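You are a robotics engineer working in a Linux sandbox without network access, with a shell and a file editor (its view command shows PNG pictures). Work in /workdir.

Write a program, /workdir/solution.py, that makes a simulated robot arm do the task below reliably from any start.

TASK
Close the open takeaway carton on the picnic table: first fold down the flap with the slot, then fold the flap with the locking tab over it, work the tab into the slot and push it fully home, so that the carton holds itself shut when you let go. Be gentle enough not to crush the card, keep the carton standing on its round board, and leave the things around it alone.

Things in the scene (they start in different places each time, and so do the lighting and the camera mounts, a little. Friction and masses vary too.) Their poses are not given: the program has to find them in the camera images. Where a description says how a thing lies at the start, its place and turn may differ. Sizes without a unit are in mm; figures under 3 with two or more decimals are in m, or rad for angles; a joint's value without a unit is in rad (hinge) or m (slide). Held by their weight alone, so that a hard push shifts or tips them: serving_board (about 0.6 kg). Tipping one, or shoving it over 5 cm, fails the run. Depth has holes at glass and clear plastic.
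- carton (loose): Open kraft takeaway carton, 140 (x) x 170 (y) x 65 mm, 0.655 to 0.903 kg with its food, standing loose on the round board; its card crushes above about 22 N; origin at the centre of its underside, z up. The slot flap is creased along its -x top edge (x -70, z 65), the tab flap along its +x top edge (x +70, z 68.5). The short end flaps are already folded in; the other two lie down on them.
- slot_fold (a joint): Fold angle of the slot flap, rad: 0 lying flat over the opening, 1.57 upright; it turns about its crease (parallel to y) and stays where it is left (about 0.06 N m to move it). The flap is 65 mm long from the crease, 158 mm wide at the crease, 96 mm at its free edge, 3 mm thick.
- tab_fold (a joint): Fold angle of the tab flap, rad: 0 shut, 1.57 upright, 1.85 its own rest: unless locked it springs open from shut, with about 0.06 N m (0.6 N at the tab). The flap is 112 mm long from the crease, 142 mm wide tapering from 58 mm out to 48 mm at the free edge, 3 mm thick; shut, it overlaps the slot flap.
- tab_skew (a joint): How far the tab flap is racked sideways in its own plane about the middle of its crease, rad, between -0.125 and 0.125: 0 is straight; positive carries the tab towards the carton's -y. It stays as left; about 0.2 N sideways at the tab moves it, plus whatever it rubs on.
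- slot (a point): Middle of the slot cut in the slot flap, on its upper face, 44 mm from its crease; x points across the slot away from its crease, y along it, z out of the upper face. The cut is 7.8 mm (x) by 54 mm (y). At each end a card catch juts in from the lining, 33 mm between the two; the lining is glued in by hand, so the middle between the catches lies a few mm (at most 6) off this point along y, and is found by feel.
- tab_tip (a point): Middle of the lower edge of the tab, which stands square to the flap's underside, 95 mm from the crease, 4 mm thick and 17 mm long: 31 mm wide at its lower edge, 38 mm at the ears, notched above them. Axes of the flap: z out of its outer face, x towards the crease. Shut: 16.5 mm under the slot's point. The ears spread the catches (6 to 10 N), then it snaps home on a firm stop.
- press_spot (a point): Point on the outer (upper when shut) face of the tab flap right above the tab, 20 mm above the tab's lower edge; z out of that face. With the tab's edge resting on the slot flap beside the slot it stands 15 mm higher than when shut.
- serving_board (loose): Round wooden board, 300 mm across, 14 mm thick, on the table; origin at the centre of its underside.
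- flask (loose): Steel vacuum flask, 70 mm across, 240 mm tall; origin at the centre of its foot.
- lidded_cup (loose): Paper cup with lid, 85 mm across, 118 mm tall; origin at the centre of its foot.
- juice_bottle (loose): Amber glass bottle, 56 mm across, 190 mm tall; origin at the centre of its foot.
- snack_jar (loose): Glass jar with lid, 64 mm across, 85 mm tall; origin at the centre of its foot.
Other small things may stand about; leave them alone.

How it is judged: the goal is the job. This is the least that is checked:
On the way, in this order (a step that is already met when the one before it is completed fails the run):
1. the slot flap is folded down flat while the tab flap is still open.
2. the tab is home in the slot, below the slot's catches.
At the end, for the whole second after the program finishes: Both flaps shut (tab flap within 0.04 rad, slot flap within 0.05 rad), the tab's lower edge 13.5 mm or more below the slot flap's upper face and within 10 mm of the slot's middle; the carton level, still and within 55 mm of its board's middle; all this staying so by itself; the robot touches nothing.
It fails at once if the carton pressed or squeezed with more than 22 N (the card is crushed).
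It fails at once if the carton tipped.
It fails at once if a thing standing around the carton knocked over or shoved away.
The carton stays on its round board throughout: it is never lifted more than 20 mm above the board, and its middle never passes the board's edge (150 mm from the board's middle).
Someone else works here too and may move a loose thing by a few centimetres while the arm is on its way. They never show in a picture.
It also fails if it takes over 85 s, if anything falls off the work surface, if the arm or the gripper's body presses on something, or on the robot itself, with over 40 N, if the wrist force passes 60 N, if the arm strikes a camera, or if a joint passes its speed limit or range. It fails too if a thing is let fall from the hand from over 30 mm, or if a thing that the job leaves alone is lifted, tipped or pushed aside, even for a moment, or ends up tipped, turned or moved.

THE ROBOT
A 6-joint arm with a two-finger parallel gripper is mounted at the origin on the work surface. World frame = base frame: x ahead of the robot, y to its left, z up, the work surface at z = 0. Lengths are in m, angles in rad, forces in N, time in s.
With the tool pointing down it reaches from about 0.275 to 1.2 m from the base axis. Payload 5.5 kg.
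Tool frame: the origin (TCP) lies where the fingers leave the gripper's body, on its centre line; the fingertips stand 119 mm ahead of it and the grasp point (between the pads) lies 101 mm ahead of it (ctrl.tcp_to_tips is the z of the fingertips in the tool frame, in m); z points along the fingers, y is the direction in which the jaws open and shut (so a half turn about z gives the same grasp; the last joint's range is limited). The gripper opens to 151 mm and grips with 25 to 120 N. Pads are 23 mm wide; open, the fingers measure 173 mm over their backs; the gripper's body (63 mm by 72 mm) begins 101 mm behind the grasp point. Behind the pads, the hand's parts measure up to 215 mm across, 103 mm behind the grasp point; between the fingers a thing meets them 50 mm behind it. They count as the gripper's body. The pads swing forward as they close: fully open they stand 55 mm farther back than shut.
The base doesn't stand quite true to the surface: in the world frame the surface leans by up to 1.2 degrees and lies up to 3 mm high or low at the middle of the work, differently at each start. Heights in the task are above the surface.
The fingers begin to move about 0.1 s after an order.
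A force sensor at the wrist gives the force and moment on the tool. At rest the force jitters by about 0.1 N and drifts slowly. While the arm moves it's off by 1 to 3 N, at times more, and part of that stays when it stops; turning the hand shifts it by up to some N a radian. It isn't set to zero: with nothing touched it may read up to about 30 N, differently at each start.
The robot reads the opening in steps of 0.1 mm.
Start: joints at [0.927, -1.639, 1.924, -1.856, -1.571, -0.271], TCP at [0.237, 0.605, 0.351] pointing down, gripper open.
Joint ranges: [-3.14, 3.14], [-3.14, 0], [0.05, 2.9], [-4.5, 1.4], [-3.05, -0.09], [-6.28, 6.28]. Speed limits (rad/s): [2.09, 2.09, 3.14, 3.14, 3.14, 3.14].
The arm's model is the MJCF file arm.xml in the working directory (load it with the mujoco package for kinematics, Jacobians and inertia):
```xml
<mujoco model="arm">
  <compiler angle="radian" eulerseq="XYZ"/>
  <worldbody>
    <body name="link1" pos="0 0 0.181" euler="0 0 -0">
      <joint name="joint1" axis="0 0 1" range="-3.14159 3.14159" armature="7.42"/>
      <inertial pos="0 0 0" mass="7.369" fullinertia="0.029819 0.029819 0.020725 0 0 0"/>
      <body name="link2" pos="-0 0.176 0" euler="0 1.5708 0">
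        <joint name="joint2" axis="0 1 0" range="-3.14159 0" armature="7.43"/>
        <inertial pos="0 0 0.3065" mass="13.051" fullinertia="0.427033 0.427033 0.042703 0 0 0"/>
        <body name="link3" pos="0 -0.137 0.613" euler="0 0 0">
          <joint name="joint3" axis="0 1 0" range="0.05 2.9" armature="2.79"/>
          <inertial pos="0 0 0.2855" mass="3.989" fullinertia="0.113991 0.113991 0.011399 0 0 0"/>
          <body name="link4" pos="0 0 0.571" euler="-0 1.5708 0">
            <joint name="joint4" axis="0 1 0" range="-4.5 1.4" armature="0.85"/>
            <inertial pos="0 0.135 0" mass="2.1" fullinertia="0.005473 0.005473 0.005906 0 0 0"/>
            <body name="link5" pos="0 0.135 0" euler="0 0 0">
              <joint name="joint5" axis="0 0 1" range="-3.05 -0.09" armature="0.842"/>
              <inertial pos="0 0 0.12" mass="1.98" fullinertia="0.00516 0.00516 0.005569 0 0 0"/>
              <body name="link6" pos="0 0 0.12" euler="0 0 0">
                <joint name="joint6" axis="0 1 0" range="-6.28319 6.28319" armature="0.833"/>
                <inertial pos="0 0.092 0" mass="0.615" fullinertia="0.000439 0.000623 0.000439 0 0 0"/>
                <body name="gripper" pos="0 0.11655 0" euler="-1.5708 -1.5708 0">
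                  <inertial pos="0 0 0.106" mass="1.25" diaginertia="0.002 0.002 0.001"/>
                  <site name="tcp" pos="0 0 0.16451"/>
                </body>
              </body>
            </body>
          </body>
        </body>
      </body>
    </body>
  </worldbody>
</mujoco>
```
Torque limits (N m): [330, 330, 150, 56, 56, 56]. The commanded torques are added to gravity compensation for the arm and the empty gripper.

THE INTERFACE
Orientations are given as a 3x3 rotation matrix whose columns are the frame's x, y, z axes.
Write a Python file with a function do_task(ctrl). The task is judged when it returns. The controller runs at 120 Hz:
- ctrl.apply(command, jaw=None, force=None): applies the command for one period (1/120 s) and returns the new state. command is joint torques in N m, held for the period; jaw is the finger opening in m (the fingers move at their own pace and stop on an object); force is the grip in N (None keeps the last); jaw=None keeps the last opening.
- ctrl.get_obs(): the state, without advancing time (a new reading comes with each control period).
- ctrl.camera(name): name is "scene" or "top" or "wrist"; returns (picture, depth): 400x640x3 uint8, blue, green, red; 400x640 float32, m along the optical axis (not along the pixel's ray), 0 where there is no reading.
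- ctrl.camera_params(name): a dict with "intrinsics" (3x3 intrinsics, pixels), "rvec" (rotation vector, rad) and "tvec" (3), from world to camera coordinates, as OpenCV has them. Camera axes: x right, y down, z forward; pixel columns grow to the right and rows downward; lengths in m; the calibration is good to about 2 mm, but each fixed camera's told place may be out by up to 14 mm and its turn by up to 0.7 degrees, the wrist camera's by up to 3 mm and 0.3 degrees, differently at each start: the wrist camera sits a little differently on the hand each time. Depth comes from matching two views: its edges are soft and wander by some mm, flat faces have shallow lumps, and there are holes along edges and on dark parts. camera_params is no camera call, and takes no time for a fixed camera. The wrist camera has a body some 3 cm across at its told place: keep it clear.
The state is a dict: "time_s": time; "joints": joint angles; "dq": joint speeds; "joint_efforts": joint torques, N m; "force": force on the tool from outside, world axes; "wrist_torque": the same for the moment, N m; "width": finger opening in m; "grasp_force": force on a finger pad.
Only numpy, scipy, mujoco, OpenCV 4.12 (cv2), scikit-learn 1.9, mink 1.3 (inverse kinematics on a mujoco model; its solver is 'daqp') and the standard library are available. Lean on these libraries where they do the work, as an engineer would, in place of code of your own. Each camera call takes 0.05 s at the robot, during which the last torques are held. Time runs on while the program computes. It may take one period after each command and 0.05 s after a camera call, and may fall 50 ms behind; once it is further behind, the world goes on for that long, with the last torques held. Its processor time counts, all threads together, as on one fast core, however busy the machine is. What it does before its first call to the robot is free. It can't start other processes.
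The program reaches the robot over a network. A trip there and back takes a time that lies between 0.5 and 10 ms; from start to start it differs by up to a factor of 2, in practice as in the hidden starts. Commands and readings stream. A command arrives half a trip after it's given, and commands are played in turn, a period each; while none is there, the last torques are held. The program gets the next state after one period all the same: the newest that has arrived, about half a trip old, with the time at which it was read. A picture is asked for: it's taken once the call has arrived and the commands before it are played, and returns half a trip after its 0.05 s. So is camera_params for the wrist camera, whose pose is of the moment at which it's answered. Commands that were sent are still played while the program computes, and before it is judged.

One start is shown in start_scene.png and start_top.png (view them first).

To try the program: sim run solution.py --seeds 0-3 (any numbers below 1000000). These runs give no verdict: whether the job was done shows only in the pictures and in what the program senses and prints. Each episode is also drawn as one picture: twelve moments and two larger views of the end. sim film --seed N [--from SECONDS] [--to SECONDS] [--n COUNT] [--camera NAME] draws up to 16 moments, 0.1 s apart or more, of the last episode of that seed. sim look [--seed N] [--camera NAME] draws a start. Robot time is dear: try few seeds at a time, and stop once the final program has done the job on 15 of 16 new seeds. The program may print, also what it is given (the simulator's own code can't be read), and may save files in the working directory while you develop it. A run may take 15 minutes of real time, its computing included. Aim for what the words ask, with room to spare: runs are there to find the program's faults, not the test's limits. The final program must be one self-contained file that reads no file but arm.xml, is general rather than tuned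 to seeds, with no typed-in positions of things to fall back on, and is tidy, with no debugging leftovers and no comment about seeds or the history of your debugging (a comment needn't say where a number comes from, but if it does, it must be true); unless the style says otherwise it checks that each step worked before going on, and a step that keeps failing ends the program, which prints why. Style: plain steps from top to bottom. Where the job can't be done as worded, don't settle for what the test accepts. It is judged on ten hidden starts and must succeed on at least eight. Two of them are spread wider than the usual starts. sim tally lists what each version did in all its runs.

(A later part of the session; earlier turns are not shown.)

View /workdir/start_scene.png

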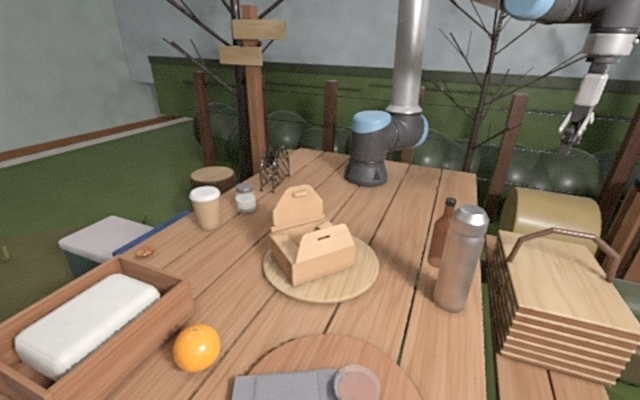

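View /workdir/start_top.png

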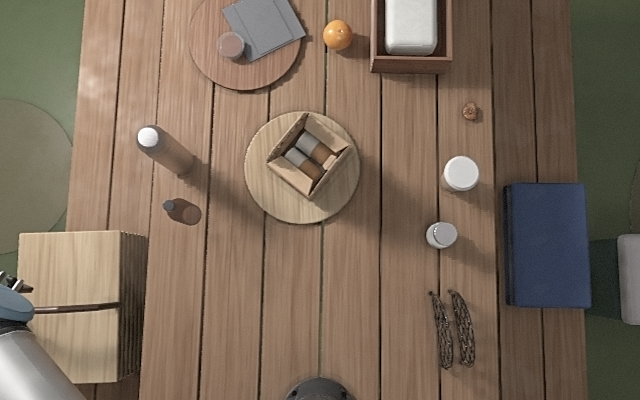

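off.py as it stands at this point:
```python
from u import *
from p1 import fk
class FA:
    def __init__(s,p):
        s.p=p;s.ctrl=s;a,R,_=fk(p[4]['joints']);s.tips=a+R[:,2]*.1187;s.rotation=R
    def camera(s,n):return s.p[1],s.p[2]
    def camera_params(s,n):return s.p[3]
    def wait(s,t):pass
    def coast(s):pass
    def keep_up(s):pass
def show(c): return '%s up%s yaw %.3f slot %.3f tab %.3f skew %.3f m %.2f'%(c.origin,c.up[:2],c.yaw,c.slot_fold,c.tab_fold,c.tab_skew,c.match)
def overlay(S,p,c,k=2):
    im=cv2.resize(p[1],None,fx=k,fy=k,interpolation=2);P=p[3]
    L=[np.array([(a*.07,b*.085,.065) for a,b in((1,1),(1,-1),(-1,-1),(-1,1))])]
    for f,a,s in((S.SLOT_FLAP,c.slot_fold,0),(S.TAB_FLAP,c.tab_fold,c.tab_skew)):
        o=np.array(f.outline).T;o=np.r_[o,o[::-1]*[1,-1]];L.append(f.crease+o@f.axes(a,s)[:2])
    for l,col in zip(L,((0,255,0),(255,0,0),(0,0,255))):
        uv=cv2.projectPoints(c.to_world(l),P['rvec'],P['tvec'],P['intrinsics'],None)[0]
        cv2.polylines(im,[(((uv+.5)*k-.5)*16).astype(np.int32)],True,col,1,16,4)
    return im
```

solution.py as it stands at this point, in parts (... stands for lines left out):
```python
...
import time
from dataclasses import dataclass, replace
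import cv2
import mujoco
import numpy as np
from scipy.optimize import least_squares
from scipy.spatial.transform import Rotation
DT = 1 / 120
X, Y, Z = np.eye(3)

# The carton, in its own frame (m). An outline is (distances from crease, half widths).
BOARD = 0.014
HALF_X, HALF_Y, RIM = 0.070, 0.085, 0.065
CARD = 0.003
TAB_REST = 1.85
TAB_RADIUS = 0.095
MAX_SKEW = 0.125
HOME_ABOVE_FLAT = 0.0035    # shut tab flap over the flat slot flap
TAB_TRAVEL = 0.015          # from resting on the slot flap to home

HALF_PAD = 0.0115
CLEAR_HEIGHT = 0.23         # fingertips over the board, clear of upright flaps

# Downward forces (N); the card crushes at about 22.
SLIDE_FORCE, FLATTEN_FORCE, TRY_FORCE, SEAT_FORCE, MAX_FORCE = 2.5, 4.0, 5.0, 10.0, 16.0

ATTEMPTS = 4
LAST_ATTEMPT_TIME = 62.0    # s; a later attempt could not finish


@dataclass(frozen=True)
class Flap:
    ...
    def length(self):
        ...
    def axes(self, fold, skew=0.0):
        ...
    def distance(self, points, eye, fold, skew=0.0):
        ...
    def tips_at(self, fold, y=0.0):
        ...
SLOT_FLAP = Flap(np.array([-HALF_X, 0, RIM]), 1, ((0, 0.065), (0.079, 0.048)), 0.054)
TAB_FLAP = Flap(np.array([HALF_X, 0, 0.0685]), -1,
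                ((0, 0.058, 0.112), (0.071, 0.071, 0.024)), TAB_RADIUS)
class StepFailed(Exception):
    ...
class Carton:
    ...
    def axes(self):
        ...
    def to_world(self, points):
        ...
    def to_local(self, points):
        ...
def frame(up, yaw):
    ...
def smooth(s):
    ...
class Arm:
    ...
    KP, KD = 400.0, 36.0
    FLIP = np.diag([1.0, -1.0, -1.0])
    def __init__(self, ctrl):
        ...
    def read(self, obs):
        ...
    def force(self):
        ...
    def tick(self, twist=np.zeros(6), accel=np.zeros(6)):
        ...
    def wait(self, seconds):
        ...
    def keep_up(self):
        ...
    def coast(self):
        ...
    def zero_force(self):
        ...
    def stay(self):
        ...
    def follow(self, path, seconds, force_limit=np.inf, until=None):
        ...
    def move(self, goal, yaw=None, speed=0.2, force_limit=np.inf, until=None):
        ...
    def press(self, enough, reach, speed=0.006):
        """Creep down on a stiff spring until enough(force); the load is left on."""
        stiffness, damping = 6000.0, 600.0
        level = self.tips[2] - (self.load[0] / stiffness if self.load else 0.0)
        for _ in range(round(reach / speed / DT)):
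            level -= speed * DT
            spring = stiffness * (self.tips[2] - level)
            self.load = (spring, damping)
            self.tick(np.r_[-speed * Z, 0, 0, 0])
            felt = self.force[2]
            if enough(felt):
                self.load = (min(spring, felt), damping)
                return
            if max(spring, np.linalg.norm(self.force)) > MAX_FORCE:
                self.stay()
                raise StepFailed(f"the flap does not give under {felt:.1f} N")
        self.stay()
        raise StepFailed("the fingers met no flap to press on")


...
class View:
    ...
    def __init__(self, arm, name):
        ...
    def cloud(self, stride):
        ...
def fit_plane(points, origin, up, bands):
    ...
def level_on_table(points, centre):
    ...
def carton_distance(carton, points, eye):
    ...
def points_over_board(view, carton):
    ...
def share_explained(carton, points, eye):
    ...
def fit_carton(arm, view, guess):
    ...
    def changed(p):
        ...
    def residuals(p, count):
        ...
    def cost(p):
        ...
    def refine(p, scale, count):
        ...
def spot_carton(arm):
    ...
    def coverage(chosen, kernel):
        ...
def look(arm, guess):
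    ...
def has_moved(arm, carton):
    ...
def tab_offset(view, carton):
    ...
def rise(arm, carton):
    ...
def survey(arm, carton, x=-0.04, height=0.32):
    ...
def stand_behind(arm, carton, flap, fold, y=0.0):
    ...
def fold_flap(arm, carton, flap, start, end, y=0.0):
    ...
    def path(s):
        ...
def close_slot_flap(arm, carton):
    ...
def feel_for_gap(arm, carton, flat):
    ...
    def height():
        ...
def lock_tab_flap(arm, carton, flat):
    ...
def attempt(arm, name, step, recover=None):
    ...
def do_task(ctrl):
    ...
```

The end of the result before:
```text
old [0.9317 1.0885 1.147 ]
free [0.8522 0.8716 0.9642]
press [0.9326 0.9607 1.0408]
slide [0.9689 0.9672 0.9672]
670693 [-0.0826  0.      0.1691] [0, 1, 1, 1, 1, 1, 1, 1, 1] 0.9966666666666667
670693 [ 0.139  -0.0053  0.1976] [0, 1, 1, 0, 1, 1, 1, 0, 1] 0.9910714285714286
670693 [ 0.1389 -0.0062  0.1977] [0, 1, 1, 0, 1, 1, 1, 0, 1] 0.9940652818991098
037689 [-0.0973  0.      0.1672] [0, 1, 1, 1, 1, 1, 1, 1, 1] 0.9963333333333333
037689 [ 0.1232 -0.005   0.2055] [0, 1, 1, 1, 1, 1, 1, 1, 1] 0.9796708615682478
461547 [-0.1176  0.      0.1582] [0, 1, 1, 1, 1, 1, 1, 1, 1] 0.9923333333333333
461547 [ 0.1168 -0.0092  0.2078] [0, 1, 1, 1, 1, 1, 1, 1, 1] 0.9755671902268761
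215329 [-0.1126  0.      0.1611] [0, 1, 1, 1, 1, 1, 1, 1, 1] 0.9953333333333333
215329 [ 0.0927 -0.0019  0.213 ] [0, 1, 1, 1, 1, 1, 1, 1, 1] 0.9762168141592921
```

```bash
cd /workdir; sed -i 's/6000.0, 600.0/6000.0, 480.0/' solution.py; cat solution.py dbg.py > dev.py; sim run dev.py --seeds 6-11
```

```text
seed 6: ran (40.52 s)
  peaks (forces smoothed over 0.04 s; joint_speed as a share of its limit): {'wrist_N': 10.28, 'joint_speed': 0.33}
  printed:
      t=0.3 fit [540.1 -16.7  13.1] yaw -1.925 slot 1.717 tab 1.483 skew 0.000 m 0.97
      t=5.3 fit [542.8 -11.1  14.2] yaw -1.962 slot 1.695 tab 1.490 skew 0.039 m 0.96
      t=7.2 fit [542.3 -11.9  14.8] yaw -1.952 slot 1.694 tab 1.490 skew 0.039 m 0.99
      t=13.3 press [-28.2   0.3  75.7] [-28.    0.2  69.2] peak before end 1.4
      t=15.7 fit [543.3  -9.2  14.7] yaw -1.957 slot 0.011 tab 1.516 skew -0.030 m 0.96
      t=16.6 fit [542.1 -12.4  14.2] yaw -1.955 slot 0.009 tab 1.473 skew -0.033 m 0.97
      t=17.4 fit [542.5 -10.3  14.3] yaw -1.948 slot 0.012 tab 1.518 skew -0.021 m 0.97
      tab y 1.8
      t=19.2 fit [543.  -11.9  15.2] yaw -1.960 slot 0.033 tab 1.504 skew -0.004 m 0.97
      t=24.5 press [-9.9  1.9 93.2] [-10.8   1.9  87.7] peak before end 1.1
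      t=36.2 press [-11.3   5.3  84.7] [-11.3   5.4  72.2] peak before end 7.1
      t=39.0 fit [542.2 -12.5  14.5] yaw -1.955 slot 0.029 tab 0.021 skew -0.057 m 1.00
    The carton holds itself shut (tab flap at 0.021 rad).
    log 440512
seed 7: ran (35.4 s)
  peaks (forces smoothed over 0.04 s; joint_speed as a share of its limit): {'wrist_N': 9.97, 'joint_speed': 0.74}
  printed:
      t=0.3 fit [594.1 -13.   13. ] yaw -2.570 slot 1.727 tab 1.580 skew -0.125 m 0.96
      t=4.7 fit [594.4 -10.4  20.2] yaw -2.607 slot 1.755 tab 1.683 skew -0.008 m 0.96
      t=6.5 fit [593.9 -11.6  18.7] yaw -2.605 slot 1.766 tab 1.683 skew -0.008 m 0.99
      t=13.6 press [-28.3   0.2  75.6] [-27.7   0.1  63.8] peak before end 0.8
      t=16.0 fit [594.4 -11.9  19.6] yaw -2.601 slot -0.012 tab 1.682 skew 0.020 m 0.96
      t=16.9 fit [594.6 -11.2  20.3] yaw -2.603 slot -0.008 tab 1.679 skew 0.009 m 0.97
      t=17.7 fit [594.7 -11.6  19.9] yaw -2.598 slot -0.009 tab 1.683 skew 0.016 m 0.96
      tab y -1.5
      t=19.5 fit [593.3 -13.3  20.2] yaw -2.602 slot -0.011 tab 1.665 skew -0.014 m 0.98
      t=25.8 press [-10.7  -1.2  93.4] [-10.7  -1.3  83.2] peak before end 1.7
      t=31.1 press [-11.    4.1  79.8] [-10.6   4.1  67.2] peak before end 7.9
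      t=33.9 fit [594.5 -12.1  19.5] yaw -2.594 slot -0.007 tab 0.004 skew -0.047 m 1.00
    The carton holds itself shut (tab flap at 0.004 rad).
    log 470849
seed 8: stopped at 39.54 s: the force at the wrist passed 60 N (39.54 s)
  peaks (forces smoothed over 0.04 s; joint_speed as a share of its limit): {'wrist_N': 71.89, 'joint_speed': 0.54}
  printed:
      t=0.3 fit [543.7 173.5  14.5] yaw 2.140 slot 1.269 tab 1.703 skew 0.000 m 0.86
      t=3.8 fit [541.9 179.8  16.9] yaw 2.136 slot 1.366 tab 1.679 skew -0.125 m 0.85
      t=5.6 fit [542.3 179.3  15.8] yaw 0.837 slot 1.251 tab 2.616 skew -0.108 m 0.75
      t=12.0 press [-28.2  -0.2  75.6] [-28.   -0.1  64. ] peak before end 1.4
      t=14.4 fit [542.1 179.5  16.4] yaw 2.136 slot -0.012 tab 1.689 skew -0.035 m 0.81
      t=15.1 fit [543.3 180.6  16.4] yaw 2.132 slot -0.009 tab 1.684 skew -0.109 m 0.80
      t=15.7 fit [542.  179.9  16.3] yaw 2.140 slot -0.009 tab 1.686 skew -0.060 m 0.79
      t=16.4 fit [541.4 179.   16.3] yaw 2.135 slot -0.010 tab 1.692 skew -0.049 m 0.80
    Trying to fold the slot flap: the wrist camera finds no carton standing still.
      t=17.4 fit [541.9 178.9  16.9] yaw 2.135 slot -0.006 tab 1.688 skew -0.036 m 0.87
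      t=18.3 fit [556.1 197.1  16.6] yaw 0.832 slot 3.154 tab 2.349 skew -0.125 m 0.87
      t=20.4 fit [537.9 179.   16.8] yaw 2.139 slot -0.010 tab 1.679 skew 0.010 m 0.97
      t=22.6 fit [552.7 196.1  16.6] yaw 0.690 slot 3.176 tab 2.330 skew -0.013 m 0.88
      t=24.9 fit [537.9 179.5  16.8] yaw 2.140 slot -0.011 tab 1.678 skew 0.007 m 0.96
    Trying to fold the slot flap: the wrist camera finds no carton standing still.
      t=27.1 fit [541.9 179.2  16.9] yaw 2.140 slot -0.008 tab 1.687 skew -0.029 m 0.87
      t=28.1 fit [555.3 199.7  16.6] yaw 0.915 slot 3.142 tab 2.375 skew -0.050 m 0.88
      t=30.2 fit [537.7 178.3  16.8] yaw 2.137 slot -0.013 tab 1.682 skew 0.007 m 0.97
      t=32.4 fit [551.4 195.1  16.6] yaw 0.672 slot 3.178 tab 2.343 skew -0.125 m 0.88
      t=34.6 fit [538.  179.2  16.8] yaw 2.139 slot -0.011 tab 1.684 skew 0.009 m 0.97
    Trying to fold the slot flap: the wrist camera finds no carton standing still.
      t=36.9 fit [541.1 178.6  16.9] yaw 2.135 slot -0.013 tab 1.685 skew -0.043 m 0.87
      t=37.8 fit [540.5 178.7  16.7] yaw 2.129 slot 4.555 tab -1.760 skew -0.125 m 0.88
seed 9: ran (33.27 s)
  peaks (forces smoothed over 0.04 s; joint_speed as a share of its limit): {'wrist_N': 10.88, 'joint_speed': 0.51}
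  printed:
      t=0.3 fit [502.9  93.9   5.3] yaw 0.829 slot 1.265 tab 1.653 skew -0.125 m 0.94
      t=3.9 fit [486.7  85.7  11.9] yaw 0.832 slot 1.203 tab 1.669 skew 0.024 m 0.96
      t=4.6 fit [488.   85.1  11.9] yaw 0.838 slot 1.270 tab 1.660 skew 0.035 m 0.96
      t=6.4 fit [486.4  85.3  12.3] yaw 0.837 slot 1.252 tab 1.450 skew 0.013 m 0.99
      t=11.8 press [-28.7   0.   75.5] [-28.   -0.   68.7] peak before end 1.0
      t=14.2 fit [487.6  84.5  12.1] yaw 0.840 slot 0.006 tab 1.672 skew 0.026 m 0.96
      t=15.1 fit [487.   84.7  11.9] yaw 0.838 slot 0.010 tab 1.674 skew 0.033 m 0.96
      t=15.8 fit [486.9  84.8  11.9] yaw 0.835 slot 0.007 tab 1.672 skew 0.022 m 0.97
      tab y -3.5
      t=17.6 fit [485.6  86.6  11.9] yaw 0.837 slot 0.014 tab 1.659 skew 0.029 m 0.98
      t=23.2 press [-9.9 -3.6 93.3] [-10.8  -3.6  87.5] peak before end 0.5
      t=29.0 press [-11.4   3.3  84.3] [-11.4   3.6  71.7] peak before end 6.8
      t=31.8 fit [487.5  85.3  12.1] yaw 0.838 slot 0.024 tab 0.016 skew -0.048 m 1.00
    The carton holds itself shut (tab flap at 0.016 rad).
    log 316315
seed 10: ran (36.63 s)
  peaks (forces smoothed over 0.04 s; joint_speed as a share of its limit): {'wrist_N': 10.46, 'joint_speed': 0.43}
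  printed:
      t=0.3 fit [ 547.1 -154.8    9.5] yaw -1.865 slot 0.574 tab 1.938 skew 0.125 m 0.95
      t=5.2 fit [ 553.7 -156.9   13.7] yaw -1.878 slot 1.530 tab 1.925 skew 0.125 m 0.96
      t=7.0 fit [ 552.7 -156.9   13. ] yaw -1.875 slot 1.536 tab 1.925 skew 0.125 m 0.99
      t=13.1 press [-28.1   0.2  75.7] [-27.9   0.1  67.7] peak before end 1.4
      t=15.5 fit [ 552.7 -157.3   13.4] yaw -1.879 slot -0.004 tab 1.920 skew 0.125 m 0.96
      t=16.4 fit [ 553.8 -156.8   13.8] yaw -1.879 slot -0.002 tab 1.927 skew 0.125 m 0.96
      t=17.2 fit [ 553.6 -156.1   13.6] yaw -1.878 slot -0.006 tab 1.935 skew 0.125 m 0.96
      tab y -9.2
      t=19.1 fit [ 556.  -160.5   13.5] yaw -1.846 slot -0.002 tab 1.911 skew 0.125 m 1.00
      t=25.1 press [-9.9 -9.2 93.2] [-10.8  -9.1  87.3] peak before end 1.0
      t=32.3 press [-11.5   3.4  83.5] [-11.4   3.1  70.9] peak before end 6.6
      t=35.1 fit [ 555.4 -157.1   13.3] yaw -1.882 slot 0.009 tab 0.009 skew 0.125 m 1.00
    The carton holds itself shut (tab flap at 0.009 rad).
    log 988725
seed 11: ran (35.22 s)
  peaks (forces smoothed over 0.04 s; joint_speed as a share of its limit): {'wrist_N': 9.81, 'joint_speed': 0.57}
  printed:
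      t=0.3 fit [509.2 -59.4  12.8] yaw 1.227 slot 1.886 tab 1.739 skew 0.000 m 0.96
      t=4.4 fit [524.2 -62.8  12.2] yaw 1.236 slot 1.872 tab 1.760 skew 0.028 m 0.95
      t=5.0 fit [523.5 -63.4  12.1] yaw 1.231 slot 1.857 tab 1.766 skew 0.040 m 0.95
      t=7.0 fit [523.9 -63.   11.6] yaw 1.230 slot 1.855 tab 1.766 skew 0.040 m 0.99
      t=13.6 press [-28.1  -0.2  75.6] [-27.9  -0.   67.7] peak before end 1.4
      t=15.9 fit [523.  -61.9  11.8] yaw 1.235 slot -0.002 tab 1.758 skew 0.076 m 0.96
      t=16.9 fit [524.1 -62.8  12.1] yaw 1.237 slot -0.005 tab 1.761 skew 0.053 m 0.96
      t=17.6 fit [524.4 -62.7  12. ] yaw 1.232 slot -0.001 tab 1.759 skew 0.021 m 0.96
      tab y -2.3
      t=19.5 fit [523.1 -61.2  12.3] yaw 1.227 slot -0.006 tab 1.741 skew 0.019 m 0.98
      t=25.3 press [-9.9 -2.3 93.1] [-10.8  -2.3  86.9] peak before end 1.0
      t=31.0 press [-11.4   4.9  83.7] [-11.3   5.4  70.9] peak before end 7.1
      t=33.7 fit [524.9 -62.5  11.8] yaw 1.228 slot 0.001 tab 0.008 skew -0.073 m 1.00
    The carton holds itself shut (tab flap at 0.008 rad).
    log 808339
seed 6 drawn, picture: /workdir/pics/film_12_6.png
seed 7 drawn, picture: /workdir/pics/film_12_7.png
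seed 8 drawn, picture: /workdir/pics/film_12_8.png
seed 9 drawn, picture: /workdir/pics/film_12_9.png
seed 10 drawn, picture: /workdir/pics/film_12_10.png
seed 11 drawn, picture: /workdir/pics/film_12_11.png
6 run
```

View /workdir/pics/film_12_8.png

```bash
cd /workdir; ls -lt d | head -12; sim film --seed 8 --from 3.7 --to 18.3 --n 12 --camera wrist; sed -n '/-- seeing/,$p' solution.py
```

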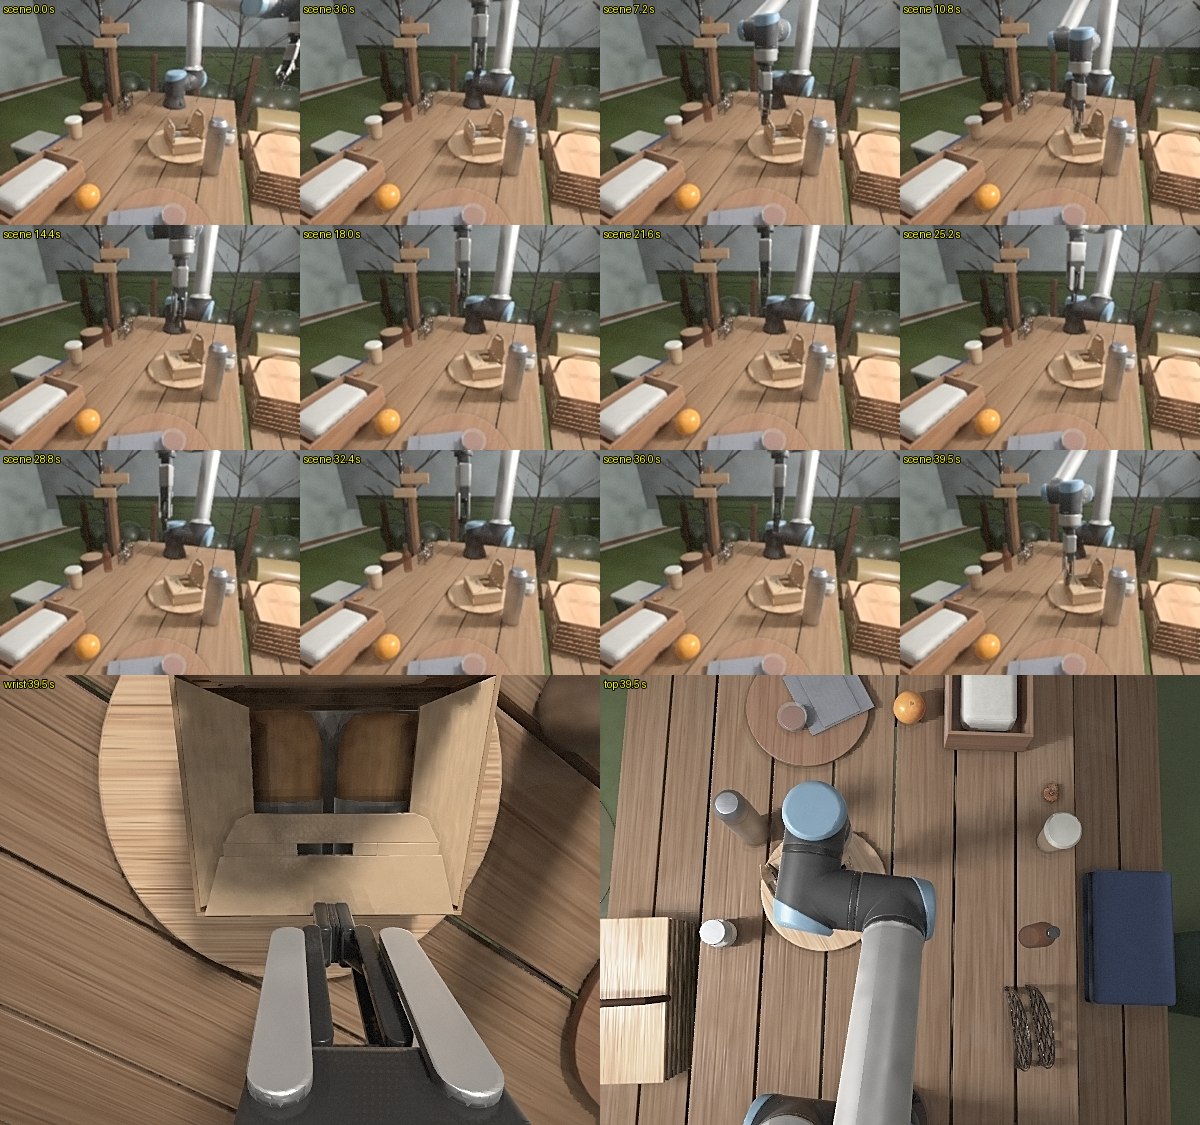

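```text
total 186812
-rw-r--r-- 1 agent agent 15097918 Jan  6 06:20 988725.pkl
-rw-r--r-- 1 agent agent 16858841 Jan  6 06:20 808339.pkl
-rw-r--r-- 1 agent agent 15183099 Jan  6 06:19 440512.pkl
-rw-r--r-- 1 agent agent 16817034 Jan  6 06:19 316315.pkl
-rw-r--r-- 1 agent agent 15073631 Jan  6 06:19 470849.pkl
-rw-r--r-- 1 agent agent 20498463 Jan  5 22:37 670693.pkl
-rw-r--r-- 1 agent agent 15060531 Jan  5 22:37 461547.pkl
-rw-r--r-- 1 agent agent 15052070 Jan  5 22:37 215329.pkl
-rw-r--r-- 1 agent agent 16845364 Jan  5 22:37 037689.pkl
-rw-r--r-- 1 agent agent 22304184 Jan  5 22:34 010001.pkl
-rw-r--r-- 1 agent agent 22486593 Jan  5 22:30 p1.pkl
picture: /workdir/pics/part_0_8.png
# ---------------------------------------------------------------- seeing

class View:
    """One depth picture as world points; NaN where there is no reading or the hand is."""

    def __init__(self, arm, name):
        arm.wait(0.15)
        arm.coast()
        depth = arm.ctrl.camera(name)[1]
        params = arm.ctrl.camera_params(name)
        self.intrinsics = np.array(params["intrinsics"])
        self.rotation = cv2.Rodrigues(np.array(params["rvec"], float))[0]
        self.eye = -np.ravel(params["tvec"]) @ self.rotation
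        v, u = np.indices(depth.shape, np.float32)
        to_world = np.c_[self.rotation.T @ np.linalg.inv(self.intrinsics), self.eye]
        self.points = cv2.transform(cv2.merge([u * depth, v * depth, depth]), to_world)
        to_hand = np.c_[arm.rotation.T, -arm.tips @ arm.rotation]
        hand = cv2.inRange(cv2.transform(self.points, to_hand),
                           (-0.04, -0.06, -0.25), (0.04, 0.06, -0.004))
        self.points[(depth <= 0) | (cv2.dilate(hand, np.ones((15, 15), np.uint8)) > 0)] = np.nan
        arm.keep_up()

    def cloud(self, stride):
        points = self.points[::stride, ::stride].reshape(-1, 3)
        return points[np.isfinite(points[:, 0])].astype(float)


def fit_plane(points, origin, up, bands):
    """Refine a plane through the points that lie within ever narrower bands of it."""
    for band in bands:
        near = points[np.abs((points - origin) @ up) < band]
        if len(near) < 100:
            raise StepFailed("the table is not in view")
        origin = near.mean(axis=0)
        up = np.linalg.eigh(np.cov(near.T))[1][:, 0]
        up = up * np.sign(up[2])
    return origin, up


def level_on_table(points, centre):
    """The table's normal, and the point of the board's top that lies under centre."""
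    distance = np.linalg.norm((points - centre)[:, :2], axis=1)
    low = points[(np.abs(points[:, 2]) < 0.04) & (distance > 0.19) & (distance < 0.45)]
    origin, up = fit_plane(low, np.median(low, axis=0), Z, (0.015, 0.007, 0.004, 0.003))
    return centre + ((origin - centre) @ up + BOARD) * up, up


def carton_distance(carton, points, eye):
    """Distance of world points from the carton, whose body with its food counts as solid."""
    local, eye = carton.to_local(points), carton.to_local(eye)
    body = np.linalg.norm(np.maximum(np.abs(local) - (HALF_X, HALF_Y, RIM), 0), axis=1)
    slot = SLOT_FLAP.distance(local, eye, carton.slot_fold)
    tab = TAB_FLAP.distance(local, eye, carton.tab_fold, carton.tab_skew)
    return np.minimum(body, np.minimum(slot, tab))


def points_over_board(view, carton):
    """A shuffled sample of the points that stand above the board round the carton."""
    points = view.cloud(2)
    local = carton.to_local(points)
    points = points[(np.hypot(local[:, 0], local[:, 1]) < 0.17)
                    & (local[:, 2] > 0.03) & (local[:, 2] < 0.19)]
    if len(points) < 200:
        raise StepFailed("the carton is not in view")
    return np.random.default_rng(0).permutation(points)[:3000]


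def share_explained(carton, points, eye):
    return np.mean(carton_distance(carton, points, eye) < 0.007)


def fit_carton(arm, view, guess):
    """Fit the carton's place, turn and flap angles to the points above the board."""
    points = points_over_board(view, guess)

    def changed(p):
        return replace(guess, origin=guess.to_world(np.r_[p[:2], 0]), yaw=guess.yaw + p[2],
                       slot_fold=guess.slot_fold + p[3], tab_fold=guess.tab_fold + p[4],
                       tab_skew=np.clip(guess.tab_skew + p[5], -MAX_SKEW, MAX_SKEW))

    def residuals(p, count):
        arm.keep_up()
        return np.r_[carton_distance(changed(p), points[:count], view.eye), 0.003 * p[2:]]

    def cost(p):
        return np.log1p((residuals(p, 700) / 0.004) ** 2).sum()

    def refine(p, scale, count):
        return least_squares(residuals, p, args=(count,), loss="cauchy", f_scale=scale,
                             x_scale=(0.01, 0.01, 0.1, 0.1, 0.1, 0.1), ftol=1e-3, max_nfev=20).x

    # The carton may have been shifted, and its flaps may stand at any angle.
    p, unit = np.zeros(6), np.eye(6)
    p[:3] = least_squares(lambda q: residuals(np.r_[q, 0, 0, 0], 700), p[:3], loss="soft_l1",
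                          f_scale=0.005, x_scale=(0.01, 0.01, 0.1), ftol=1e-3).x
    for k, fold in ((3, guess.slot_fold), (4, guess.tab_fold)):
        p = min([p] + [p + (a - fold) * unit[k] for a in np.arange(0, 2.7, 0.15)], key=cost)
    p = refine(refine(p, 0.005, 700), 0.0015, len(points))
    carton = changed(p)
    return replace(carton, match=share_explained(carton, points, view.eye))


def spot_carton(arm):
    """From the top camera: a block as high as the carton, with the board round it."""
    view = View(arm, "top")
    points = view.cloud(2)
    on_table = points[np.abs(points[:, 2]) < 0.04]
    origin, up = level_on_table(on_table[::4], np.median(on_table, axis=0))
    arm.keep_up()
    height = (points - origin) @ up
    cell = 0.01
    edges = [np.arange(on_table[:, k].min(), on_table[:, k].max(), cell) for k in (0, 1)]
    radius = cell * np.hypot(*np.mgrid[-14:15, -14:15])

    def coverage(chosen, kernel):
        arm.keep_up()
        filled = np.histogram2d(*points[chosen, :2].T, edges)[0] > 0
        return cv2.filter2D(filled.astype(float), -1, kernel / kernel.sum(),
                            borderType=cv2.BORDER_CONSTANT)

    block = (height > 0.03) & (height < 0.08)
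    score = (coverage(block, radius < 0.075)
             * coverage(np.abs(height) < 0.006, (radius > 0.10) & (radius < 0.135))
             * (1 - coverage(block, (radius > 0.115) & (radius < 0.145))))
    i, j = np.unravel_index(score.argmax(), score.shape)
    origin, up = level_on_table(on_table[::4], np.array([edges[0][i], edges[1][j], 0]) + cell / 2)
    near = np.linalg.norm((points - origin)[:, :2], axis=1) < 0.16
    tall = points[near & (height > 0.14) & (height < 0.19)]      # only the tab flap is so high
    if score.max() < 0.15 or len(tall) < 3:
        raise StepFailed("no open carton on a board is in view")
    towards = np.median(tall, axis=0) - origin
    return fit_carton(arm, view, Carton(origin, up, np.arctan2(towards[1], towards[0])))


def look(arm, guess):
    """Fit the carton to a new wrist picture; returns the carton and the picture."""
    view = View(arm, "wrist")
    origin, up = level_on_table(view.cloud(4), guess.origin)
    return fit_carton(arm, view, replace(guess, origin=origin, up=up)), view


def has_moved(arm, carton):
    """The fingers may hide most of the carton, so a new place must also fit clearly better."""
    seen, view = look(arm, carton)
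    old_match = share_explained(carton, points_over_board(view, carton), view.eye)
    return np.linalg.norm(seen.origin - carton.origin) > 0.008 and seen.match > old_match + 0.03


def tab_offset(view, carton):
    """How far the tab stands along the carton's y, seen while its flap is open."""
    local = carton.to_local(view.cloud(1))
    r, side, out = TAB_FLAP.axes(carton.tab_fold) @ (local - TAB_FLAP.crease).T
    tab = side[(np.abs(r - TAB_RADIUS) < 0.008) & (np.abs(side) < 0.04)
               & (out < -0.007) & (out > -0.02)]
    if len(tab) < 30:
        raise StepFailed("the tab is not in view")
    return np.percentile(tab, [5, 95]).mean()


# ---------------------------------------------------------------- motions

def rise(arm, carton):
    """Let go gently and go straight up until clear of the flaps."""
    arm.stay()
    height = CLEAR_HEIGHT - carton.to_local(arm.tips)[2]
    if height > 0.005:
        arm.move(arm.goal + height * Z, speed=0.15)


def survey(arm, carton, x=-0.04, height=0.32):
    """Look down on the carton with the fingertips at this x and height over it."""
    for _ in range(ATTEMPTS):
        arm.move(carton.to_world(np.array([x, -0.02, height])), carton.yaw, speed=0.3)
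        expected = carton
        carton, view = look(arm, expected)
        if carton.match > 0.85 and np.linalg.norm(carton.origin - expected.origin) < 0.015:
            return carton, view
    raise StepFailed("the wrist camera finds no carton standing still")


def stand_behind(arm, carton, flap, fold, y=0.0):
    """Lower the fingertips behind a flap, after a last look that the carton is still there."""
    place = flap.tips_at(fold, y)
    arm.move(carton.to_world(np.r_[place[:2], CLEAR_HEIGHT]), carton.yaw)
    arm.move(carton.to_world(place + 0.05 * Z))
    if has_moved(arm, carton):
        raise StepFailed("the carton has moved")
    arm.zero_force()
    arm.move(carton.to_world(place), speed=0.06, force_limit=5.0)


def fold_flap(arm, carton, flap, start, end, y=0.0):
    """Carry a flap round its crease, so that the fingertips hardly slide on it."""
    def path(s):
        return np.r_[carton.to_world(flap.tips_at(start + s * (end - start), y)), arm.yaw]

    arm.follow(path, 0.5 + (start - end) / 0.6, force_limit=6.0)


# ---------------------------------------------------------------- steps

def close_slot_flap(arm, carton):
    """Fold the slot flap flat; returns the carton and the flap's height as the fingers felt it."""
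    carton, _ = survey(arm, carton)
    if carton.slot_fold < 1.0:      # seen edge on, a standing flap can be missed
        carton = replace(carton, slot_fold=survey(arm, carton, x=-0.11)[0].slot_fold)
    start = max(carton.slot_fold, 0.3) + 0.3
    stand_behind(arm, carton, SLOT_FLAP, start)
    fold_flap(arm, carton, SLOT_FLAP, start, 0.14)
    arm.press(lambda force: force > FLATTEN_FORCE, reach=0.02)
    flat = carton.to_local(arm.tips)[2]
    if abs(flat - RIM - CARD) > 0.007:
        raise StepFailed(f"the fingers stopped at a height of {1000 * flat:.0f} mm")
    rise(arm, carton)
    carton, _ = survey(arm, carton, height=CLEAR_HEIGHT)
    if abs(carton.slot_fold) > 0.05:
        raise StepFailed(f"the slot flap stands at {carton.slot_fold:.2f} rad")
    return carton, flat


def feel_for_gap(arm, carton, flat):
    """Set the tab down and slide it along the slot until it drops between the catches."""
    def height():
        return carton.to_local(arm.tips)[2]

    arm.press(lambda force: force > TRY_FORCE, reach=0.035)
    resting = height()
    if resting < flat + HOME_ABOVE_FLAT + TAB_TRAVEL - 0.003:
        return
    arm.goal, arm.load = arm.tips.copy(), (SLIDE_FORCE, 150.0)
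    arm.wait(0.2)
    x, y, z = carton.to_local(arm.tips)
    for end in np.copysign(1, y) * np.array([-0.009, 0.011, -0.012]):
        if arm.move(carton.to_world(np.array([x, end, z])), speed=0.003, force_limit=8.0,
                    until=lambda: height() < resting - 0.0018):
            arm.goal = arm.tips.copy()
            arm.wait(0.4)
            return
    raise StepFailed("the tab found no gap between the catches")


def lock_tab_flap(arm, carton, flat):
    """Fold the tab flap over, work the tab into the slot, press it home and let go."""
    carton, _ = survey(arm, carton)
    tab = TAB_FLAP.crease + TAB_RADIUS * TAB_FLAP.axes(carton.tab_fold)[0]
    carton, view = survey(arm, carton, x=tab[0] - 0.12, height=0.28)
    if carton.tab_fold > 1.0:
        y = tab_offset(view, carton)
    else:                   # the flap hides its tab
        y = -TAB_RADIUS * carton.tab_skew
    start = max(carton.tab_fold, 0.3) + 0.14
    stand_behind(arm, carton, TAB_FLAP, start, y)
    fold_flap(arm, carton, TAB_FLAP, start, 0.23, y)

    feel_for_gap(arm, carton, flat)

    home = flat + HOME_ABOVE_FLAT
    arm.press(lambda force: force > SEAT_FORCE and carton.to_local(arm.tips)[2] < home + 0.002,
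              reach=0.025, speed=0.005)
    arm.wait(0.3)

    rise(arm, carton)
    carton, _ = survey(arm, carton, x=-0.08, height=CLEAR_HEIGHT)
    if abs(carton.tab_fold) > 0.03:
        raise StepFailed(f"let go, the tab flap stands at {carton.tab_fold:.2f} rad")
    return carton


def attempt(arm, name, step, recover=None):
    """Run a step, trying again if it fails, and return its result."""
    for _ in range(ATTEMPTS):
        try:
            return step()
        except StepFailed as failure:
            print(f"Trying to {name}: {failure}.")
        if recover:
            recover()
        if arm.time > LAST_ATTEMPT_TIME:
            break
    raise StepFailed(f"could not {name}")


def do_task(ctrl):
    arm = Arm(ctrl)
    try:
        carton = attempt(arm, "find the carton", lambda: spot_carton(arm))

        arm.move(np.r_[arm.goal[:2], 0.35])     # above everything on the table

        carton, flat = attempt(arm, "fold the slot flap", lambda: close_slot_flap(arm, carton),
                               recover=lambda: rise(arm, carton))

        carton = attempt(arm, "lock the tab flap", lambda: lock_tab_flap(arm, carton, flat),
                         recover=lambda: rise(arm, carton))

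        print(f"The carton holds itself shut (tab flap at {carton.tab_fold:.3f} rad).")
    except StepFailed as failure:
        print(f"Giving up: {failure}.")
    arm.wait(0.2)
    arm.coast()
```

```bash
cd /workdir; python - <<'E'
s=open('solution.py').read()
def rep(a,b):
    global s
    assert s.count(a)==1,a
    s=s.replace(a,b)
def between(a,b,new):
    global s
    s=s[:s.index(a)]+new+s[s.index(b):]
between("def points_over_board","def spot_carton",'''def points_near(view, carton, margin):
    """A shuffled sample of the points above the board, within a margin round the carton."""
    points = view.cloud(2)
    x, y, z = carton.to_local(points).T
    lean = 0.45 * np.maximum(z - RIM, 0)        # open flaps may lean outward
    points = points[(np.abs(x) < HALF_X + lean + margin) & (np.abs(y) < HALF_Y + margin)
                    & (np.hypot(x, y) < 0.112 + margin) & (z > 0.03) & (z < 0.19)]
    if len(points) < 100:
        raise StepFailed("the carton is not in view")
    return np.random.default_rng(0).permutation(points)[:3000]


def share_explained(carton, points, eye):
    return np.mean(carton_distance(carton, points, eye) < 0.007)


def refine(arm, guess, points, eye, scale):
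    """Robust fit of place, turn and flap angles; points beyond scale count little."""
    def changed(p):
        return Carton(guess.to_world(np.r_[p[:2], 0]), guess.up, guess.yaw + p[2], *p[3:])

    def residuals(p):
        arm.keep_up()
        return np.r_[carton_distance(changed(p), points, eye), scale * (p - start)]

    low = np.array([-0.06, -0.06, -0.4, -0.1, -0.1, -MAX_SKEW])
    high = np.array([0.06, 0.06, 0.4, MAX_FOLD, MAX_FOLD, MAX_SKEW])
    start = np.clip([0, 0, 0, guess.slot_fold, guess.tab_fold, guess.tab_skew],
                    low + 0.02, high - 0.02)
    return changed(least_squares(residuals, start, bounds=(low, high), loss="cauchy",
                                 f_scale=scale, x_scale=(0.01, 0.01, 0.1, 0.1, 0.1, 0.1),
                                 ftol=3e-4, max_nfev=25).x)


def fit_carton(arm, view, carton):
    """Fit a carton that may have been shifted, with its flaps at any angle, to a picture."""
    def cost(candidate):
        arm.keep_up()
        return np.log1p((carton_distance(candidate, points[:1000], view.eye) / 0.004) ** 2).sum()

    for margin in (0.04, 0.02):
        carton = refine(arm, carton, points_near(view, carton, margin)[:700], view.eye, margin / 5)
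        points = points_near(view, carton, 0.02)
        for fold in ("slot_fold", "tab_fold"):
            others = [replace(carton, **{fold: angle}) for angle in np.arange(0, MAX_FOLD, 0.1)]
            carton = min([carton] + others, key=cost)
    carton = refine(arm, carton, points, view.eye, 0.0015)
    return replace(carton, match=share_explained(carton, points, view.eye))


''')
rep("MAX_SKEW = 0.125\n","MAX_FOLD, MAX_SKEW = 2.3, 0.125\n")
rep("points_over_board(view, carton), view.eye)\n    return np.linalg.norm(seen.origin - carton.origin) > 0.008 and seen.match > old_match + 0.03",
"@@")
rep("    old_match = share_explained(carton, @@","""    points = points_near(view, seen, 0.02)
    gain = share_explained(seen, points, view.eye) - share_explained(carton, points, view.eye)
    return np.linalg.norm(seen.origin - carton.origin) > 0.008 and gain > 0.03""")
rep("axis=1) < 0.16\n","axis=1) < 0.12\n")
rep('''        self.intrinsics = np.array(params["intrinsics"])
        self.rotation = cv2''','''        rotation = cv2''')
rep('''["tvec"]) @ self.rotation''','''["tvec"]) @ rotation''')
rep("self.rotation.T @ np.linalg.inv(self.intrinsics)",'rotation.T @ np.linalg.inv(params["intrinsics"])')
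rep('''

# ---------------------------------------------------------------- motions''','''

def room_for_hand(view, carton, place):
    """Whether the hand, with its fingertips at place, stays clear of the things around."""
    points = view.cloud(2)
    x, y, z = (carton.to_local(points) - place).T
    # A standing thing is seen from above, so anything higher than the fingertips counts.
    near = points[(np.abs(x) < 0.045) & (np.abs(y) < 0.055) & (z > -0.015)]
    return np.sum(carton_distance(carton, near, view.eye) > 0.025) < 25


# ---------------------------------------------------------------- motions''')
between("def stand_behind","def fold_flap",'''def lower_to(arm, carton, place):
    """Lower the fingertips to a place, after a last look that the carton is still there."""
    arm.move(carton.to_world(np.r_[place[:2], TRAVEL_HEIGHT]), carton.yaw)
    arm.zero_force()
    arm.move(carton.to_world(place + 0.045 * Z), speed=0.1, force_limit=6.0)
    if has_moved(arm, carton):
        raise StepFailed("the carton has moved")
    arm.zero_force()
    arm.move(carton.to_world(place), speed=0.04, force_limit=4.0)


def draw_in(arm, carton, flap, fold):
    """Drag a flap past upright by its top edge, to make room for the fingers behind it."""
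    def edge(angle):
        return flap.crease + flap.length * flap.axes(angle)[0]

    lower_to(arm, carton, edge(fold) + 0.01 * Z)
    arm.press(lambda force: force > SLIDE_FORCE, reach=0.02)
    arm.load = (DRAG_FORCE, 150.0)
    arm.move(carton.to_world(edge(1.3)), speed=0.025, force_limit=10.0)
    rise(arm, carton)


''')
rep("CLEAR_HEIGHT = 0.23         # fingertips over the board, clear of upright flaps","TRAVEL_HEIGHT = 0.25        # fingertips over the board, clear of the flaps and the flask")
s=s.replace("CLEAR_HEIGHT","TRAVEL_HEIGHT")
rep("SLIDE_FORCE, FLATTEN_FORCE, TRY_FORCE, SEAT_FORCE, MAX_FORCE = 2.5, 4.0, 5.0, 10.0, 16.0","""SLIDE_FORCE = 2.5           # sliding the tab along the slot
DRAG_FORCE = 3.5            # dragging a flap by its top edge
FLATTEN_FORCE = 4.0         # laying the slot flap flat
TRY_FORCE = 5.0             # setting the tab down
SEAT_FORCE = 10.0           # the tab on its stop
MAX_FORCE = 16.0""")
between("def close_slot_flap","    fold_flap(arm, carton, SLOT_FLAP",'''def close_slot_flap(arm, carton):
    """Fold the slot flap flat; returns the carton and the flap's height as the fingers felt it."""
    carton, view = survey(arm, carton)
    if carton.slot_fold < 1.0:      # seen edge on, a standing flap can be missed
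        carton = replace(carton, slot_fold=survey(arm, carton, x=-0.11)[0].slot_fold)
    start = max(carton.slot_fold, 0.3) + 0.3
    stand_behind(arm, carton, SLOT_FLAP, carton.slot_fold, SLOT_FLAP.tips_at(start))
'''.replace("carton, view =","carton, _ ="))
rep("stand_behind(arm, carton, TAB_FLAP, start, y)","stand_behind(arm, carton, TAB_FLAP, carton.tab_fold, TAB_FLAP.tips_at(start, y))")
rep('''def fold_flap''','''def stand_behind(arm, carton, flap, fold, place):
    """Look straight down on a place behind a flap and, if it is free, put the fingertips there."""
    arm.move(carton.to_world(np.r_[place[:2] - CAMERA_OFFSET, TRAVEL_HEIGHT]), carton.yaw)
    if not room_for_hand(View(arm, "wrist"), carton, place):
        if fold > 1.5:
            draw_in(arm, carton, flap, fold)
        raise StepFailed("there was no room behind the flap")
    lower_to(arm, carton, place)


def fold_flap''')
rep("HALF_PAD = 0.0115\n","HALF_PAD = 0.0115\nCAMERA_OFFSET = np.array([0.095, 0.02])     # wrist camera from the fingertips, carton axes\n")
rep("np.array([x, -0.02, height])","np.array([x, -CAMERA_OFFSET[1], height])")
rep("        arm.move(carton.to_world(np.array([x, -CAMERA_OFFSET[1], height])), carton.yaw, speed=0.3)","        arm.move(carton.to_world(np.r_[x, -CAMERA_OFFSET[1], height]), carton.yaw, speed=0.3)")
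open('solution.py','w').write(s)
E
cat > a6.py <<'E'
from off import *
import solution as S,glob,time
rng=np.random.default_rng(1)
def flask(p,c,xy):
    P=p[3];K=P['intrinsics'];R=cv2.Rodrigues(P['rvec'])[0];e=-P['tvec']@R;v,u=np.indices(p[2].shape)
    D=np.dstack([(u-K[0,2])/K[0,0],(v-K[1,2])/K[1,1],1+0*u])@R;o=e-c.to_world(np.r_[xy,0])
    a=(D[...,:2]**2).sum(-1)+1e-12;b=D[...,:2]@o[:2];q=b*b-a*(o[:2]@o[:2]-.035**2);r=np.sqrt(np.maximum(q,0))
    t=np.maximum((-b-r)/a,(.226-o[2])/D[...,2]);ok=(q>0)&(t<(-b+r)/a)&(t<p[2])&(t>0)
    d=np.where(ok,t,p[2]).astype(np.float32);ed=cv2.morphologyEx(ok.astype(np.uint8),cv2.MORPH_GRADIENT,np.ones((7,7)))>0
    w=cv2.GaussianBlur((d>0).astype(np.float32),(0,0),1.5);d=np.where(ed,cv2.GaussianBlur(d,(0,0),1.5)/(w+1e-6),d)
    return (p[0],p[1],d,p[3],p[4])
wr=lambda a:(a+np.pi)%(2*np.pi)-np.pi
for f in sorted(glob.glob('d/[0-9]*.pkl')):
    LOG,P,F=pickle.load(open(f,'rb'));C=[S.Carton(**c) for i,c in F]
    L=C[0].to_local(S.View(FA(P[0]),'t').cloud(2));tall=((np.hypot(L[:,0],L[:,1])<.12)&(L[:,2]>.14)).sum()
    E0=[];E1=[];t0=time.time()
    for k in range(8):
        a=k*np.pi/4+rng.uniform(-.3,.3);xy=.175*np.array([np.cos(a),np.sin(a)])
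        c=S.spot_carton(FA(flask(P[0],C[0],xy)));E0.append([np.linalg.norm(c.origin-C[0].origin),abs(wr(c.yaw-C[1].yaw))])
        b=rng.uniform(0,7);g=S.replace(c,origin=C[1].origin+.045*np.array([np.cos(b),np.sin(b),0]),yaw=c.yaw+rng.uniform(-.25,.25))
        c,_=S.look(FA(flask(P[F[1][0]],C[1],xy)),g);E1.append([np.linalg.norm(c.origin-C[1].origin),abs(wr(c.yaw-C[1].yaw)),abs(c.slot_fold-C[1].slot_fold),abs(c.tab_fold-C[1].tab_fold),1-c.match])
    c,v=S.look(FA(P[-1]),C[-3] if C[-3].tab_fold>1 else C[5]);L=c.to_local(v.cloud(1))
    h=lambda x,y,dx,dy:round(1e3*float(np.median(L[(abs(L[:,0]-x)<dx)&(abs(abs(L[:,1])-y)<dy),2])),1)
    print(f,tall,np.max(E0,0),np.max(E1,0),'end %.3f %.3f'%(c.slot_fold,c.tab_fold),'rim',h(-.01,.076,.02,.003),'slot',h(-.056,0,.005,.04),'spot',h(-.02,0,.008,.02),'root',h(.05,0,.008,.05))
E
python a6.py
```

```text
d/010001.pkl 39 [0.0006 0.0207] [0.0005 0.0017 0.0278 0.026  0.0353] end 0.003 0.009 rim 64.4 slot 68.2 spot 72.5 root 71.7
d/037689.pkl 63 [0.0003 0.0209] [0.0003 0.0015 0.0023 0.0016 0.0397] end 0.011 0.012 rim 64.7 slot 68.0 spot 72.6 root 71.7
d/215329.pkl 44 [0.0006 0.024 ] [0.0003 0.0002 0.0011 0.0006 0.035 ] end -0.001 0.007 rim 64.4 slot 67.8 spot 72.3 root 71.5
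d/316315.pkl 63 [0.0002 0.0019] [0.0009 0.001  0.1235 0.0055 0.035 ] end 0.024 0.016 rim 64.8 slot 68.3 spot 73.0 root 72.0
d/440512.pkl 20 [0.0001 0.0376] [0.0001 0.001  0.0009 0.0029 0.0357] end 0.029 0.021 rim 65.0 slot 68.6 spot 73.3 root 72.5
d/461547.pkl 21 [0.0001 0.0198] [0.0011 0.0006 0.0014 0.0007 0.0373] end 0.006 0.010 rim 64.7 slot 68.2 spot 72.5 root 71.6
d/470849.pkl 20 [0.0003 0.0361] [0.0001 0.0002 0.0033 0.001  0.037 ] end -0.007 0.004 rim 64.3 slot 67.6 spot 72.1 root 71.2
d/670693.pkl 75 [0.0002 0.0129] [0.0006 0.0004 0.0016 0.0015 0.0433] end -0.003 0.006 rim 64.6 slot 67.8 spot 72.0 root 71.6
d/808339.pkl 49 [0.0001 0.009 ] [0.0004 0.0004 0.0003 0.0006 0.0373] end 0.001 0.008 rim 64.8 slot 68.1 spot 72.5 root 71.6
d/988725.pkl 79 [0.0001 0.0118] [0.001  0.0011 0.0033 0.001  0.034 ] end 0.007 0.009 rim 64.5 slot 68.0 spot 72.4 root 71.5
```

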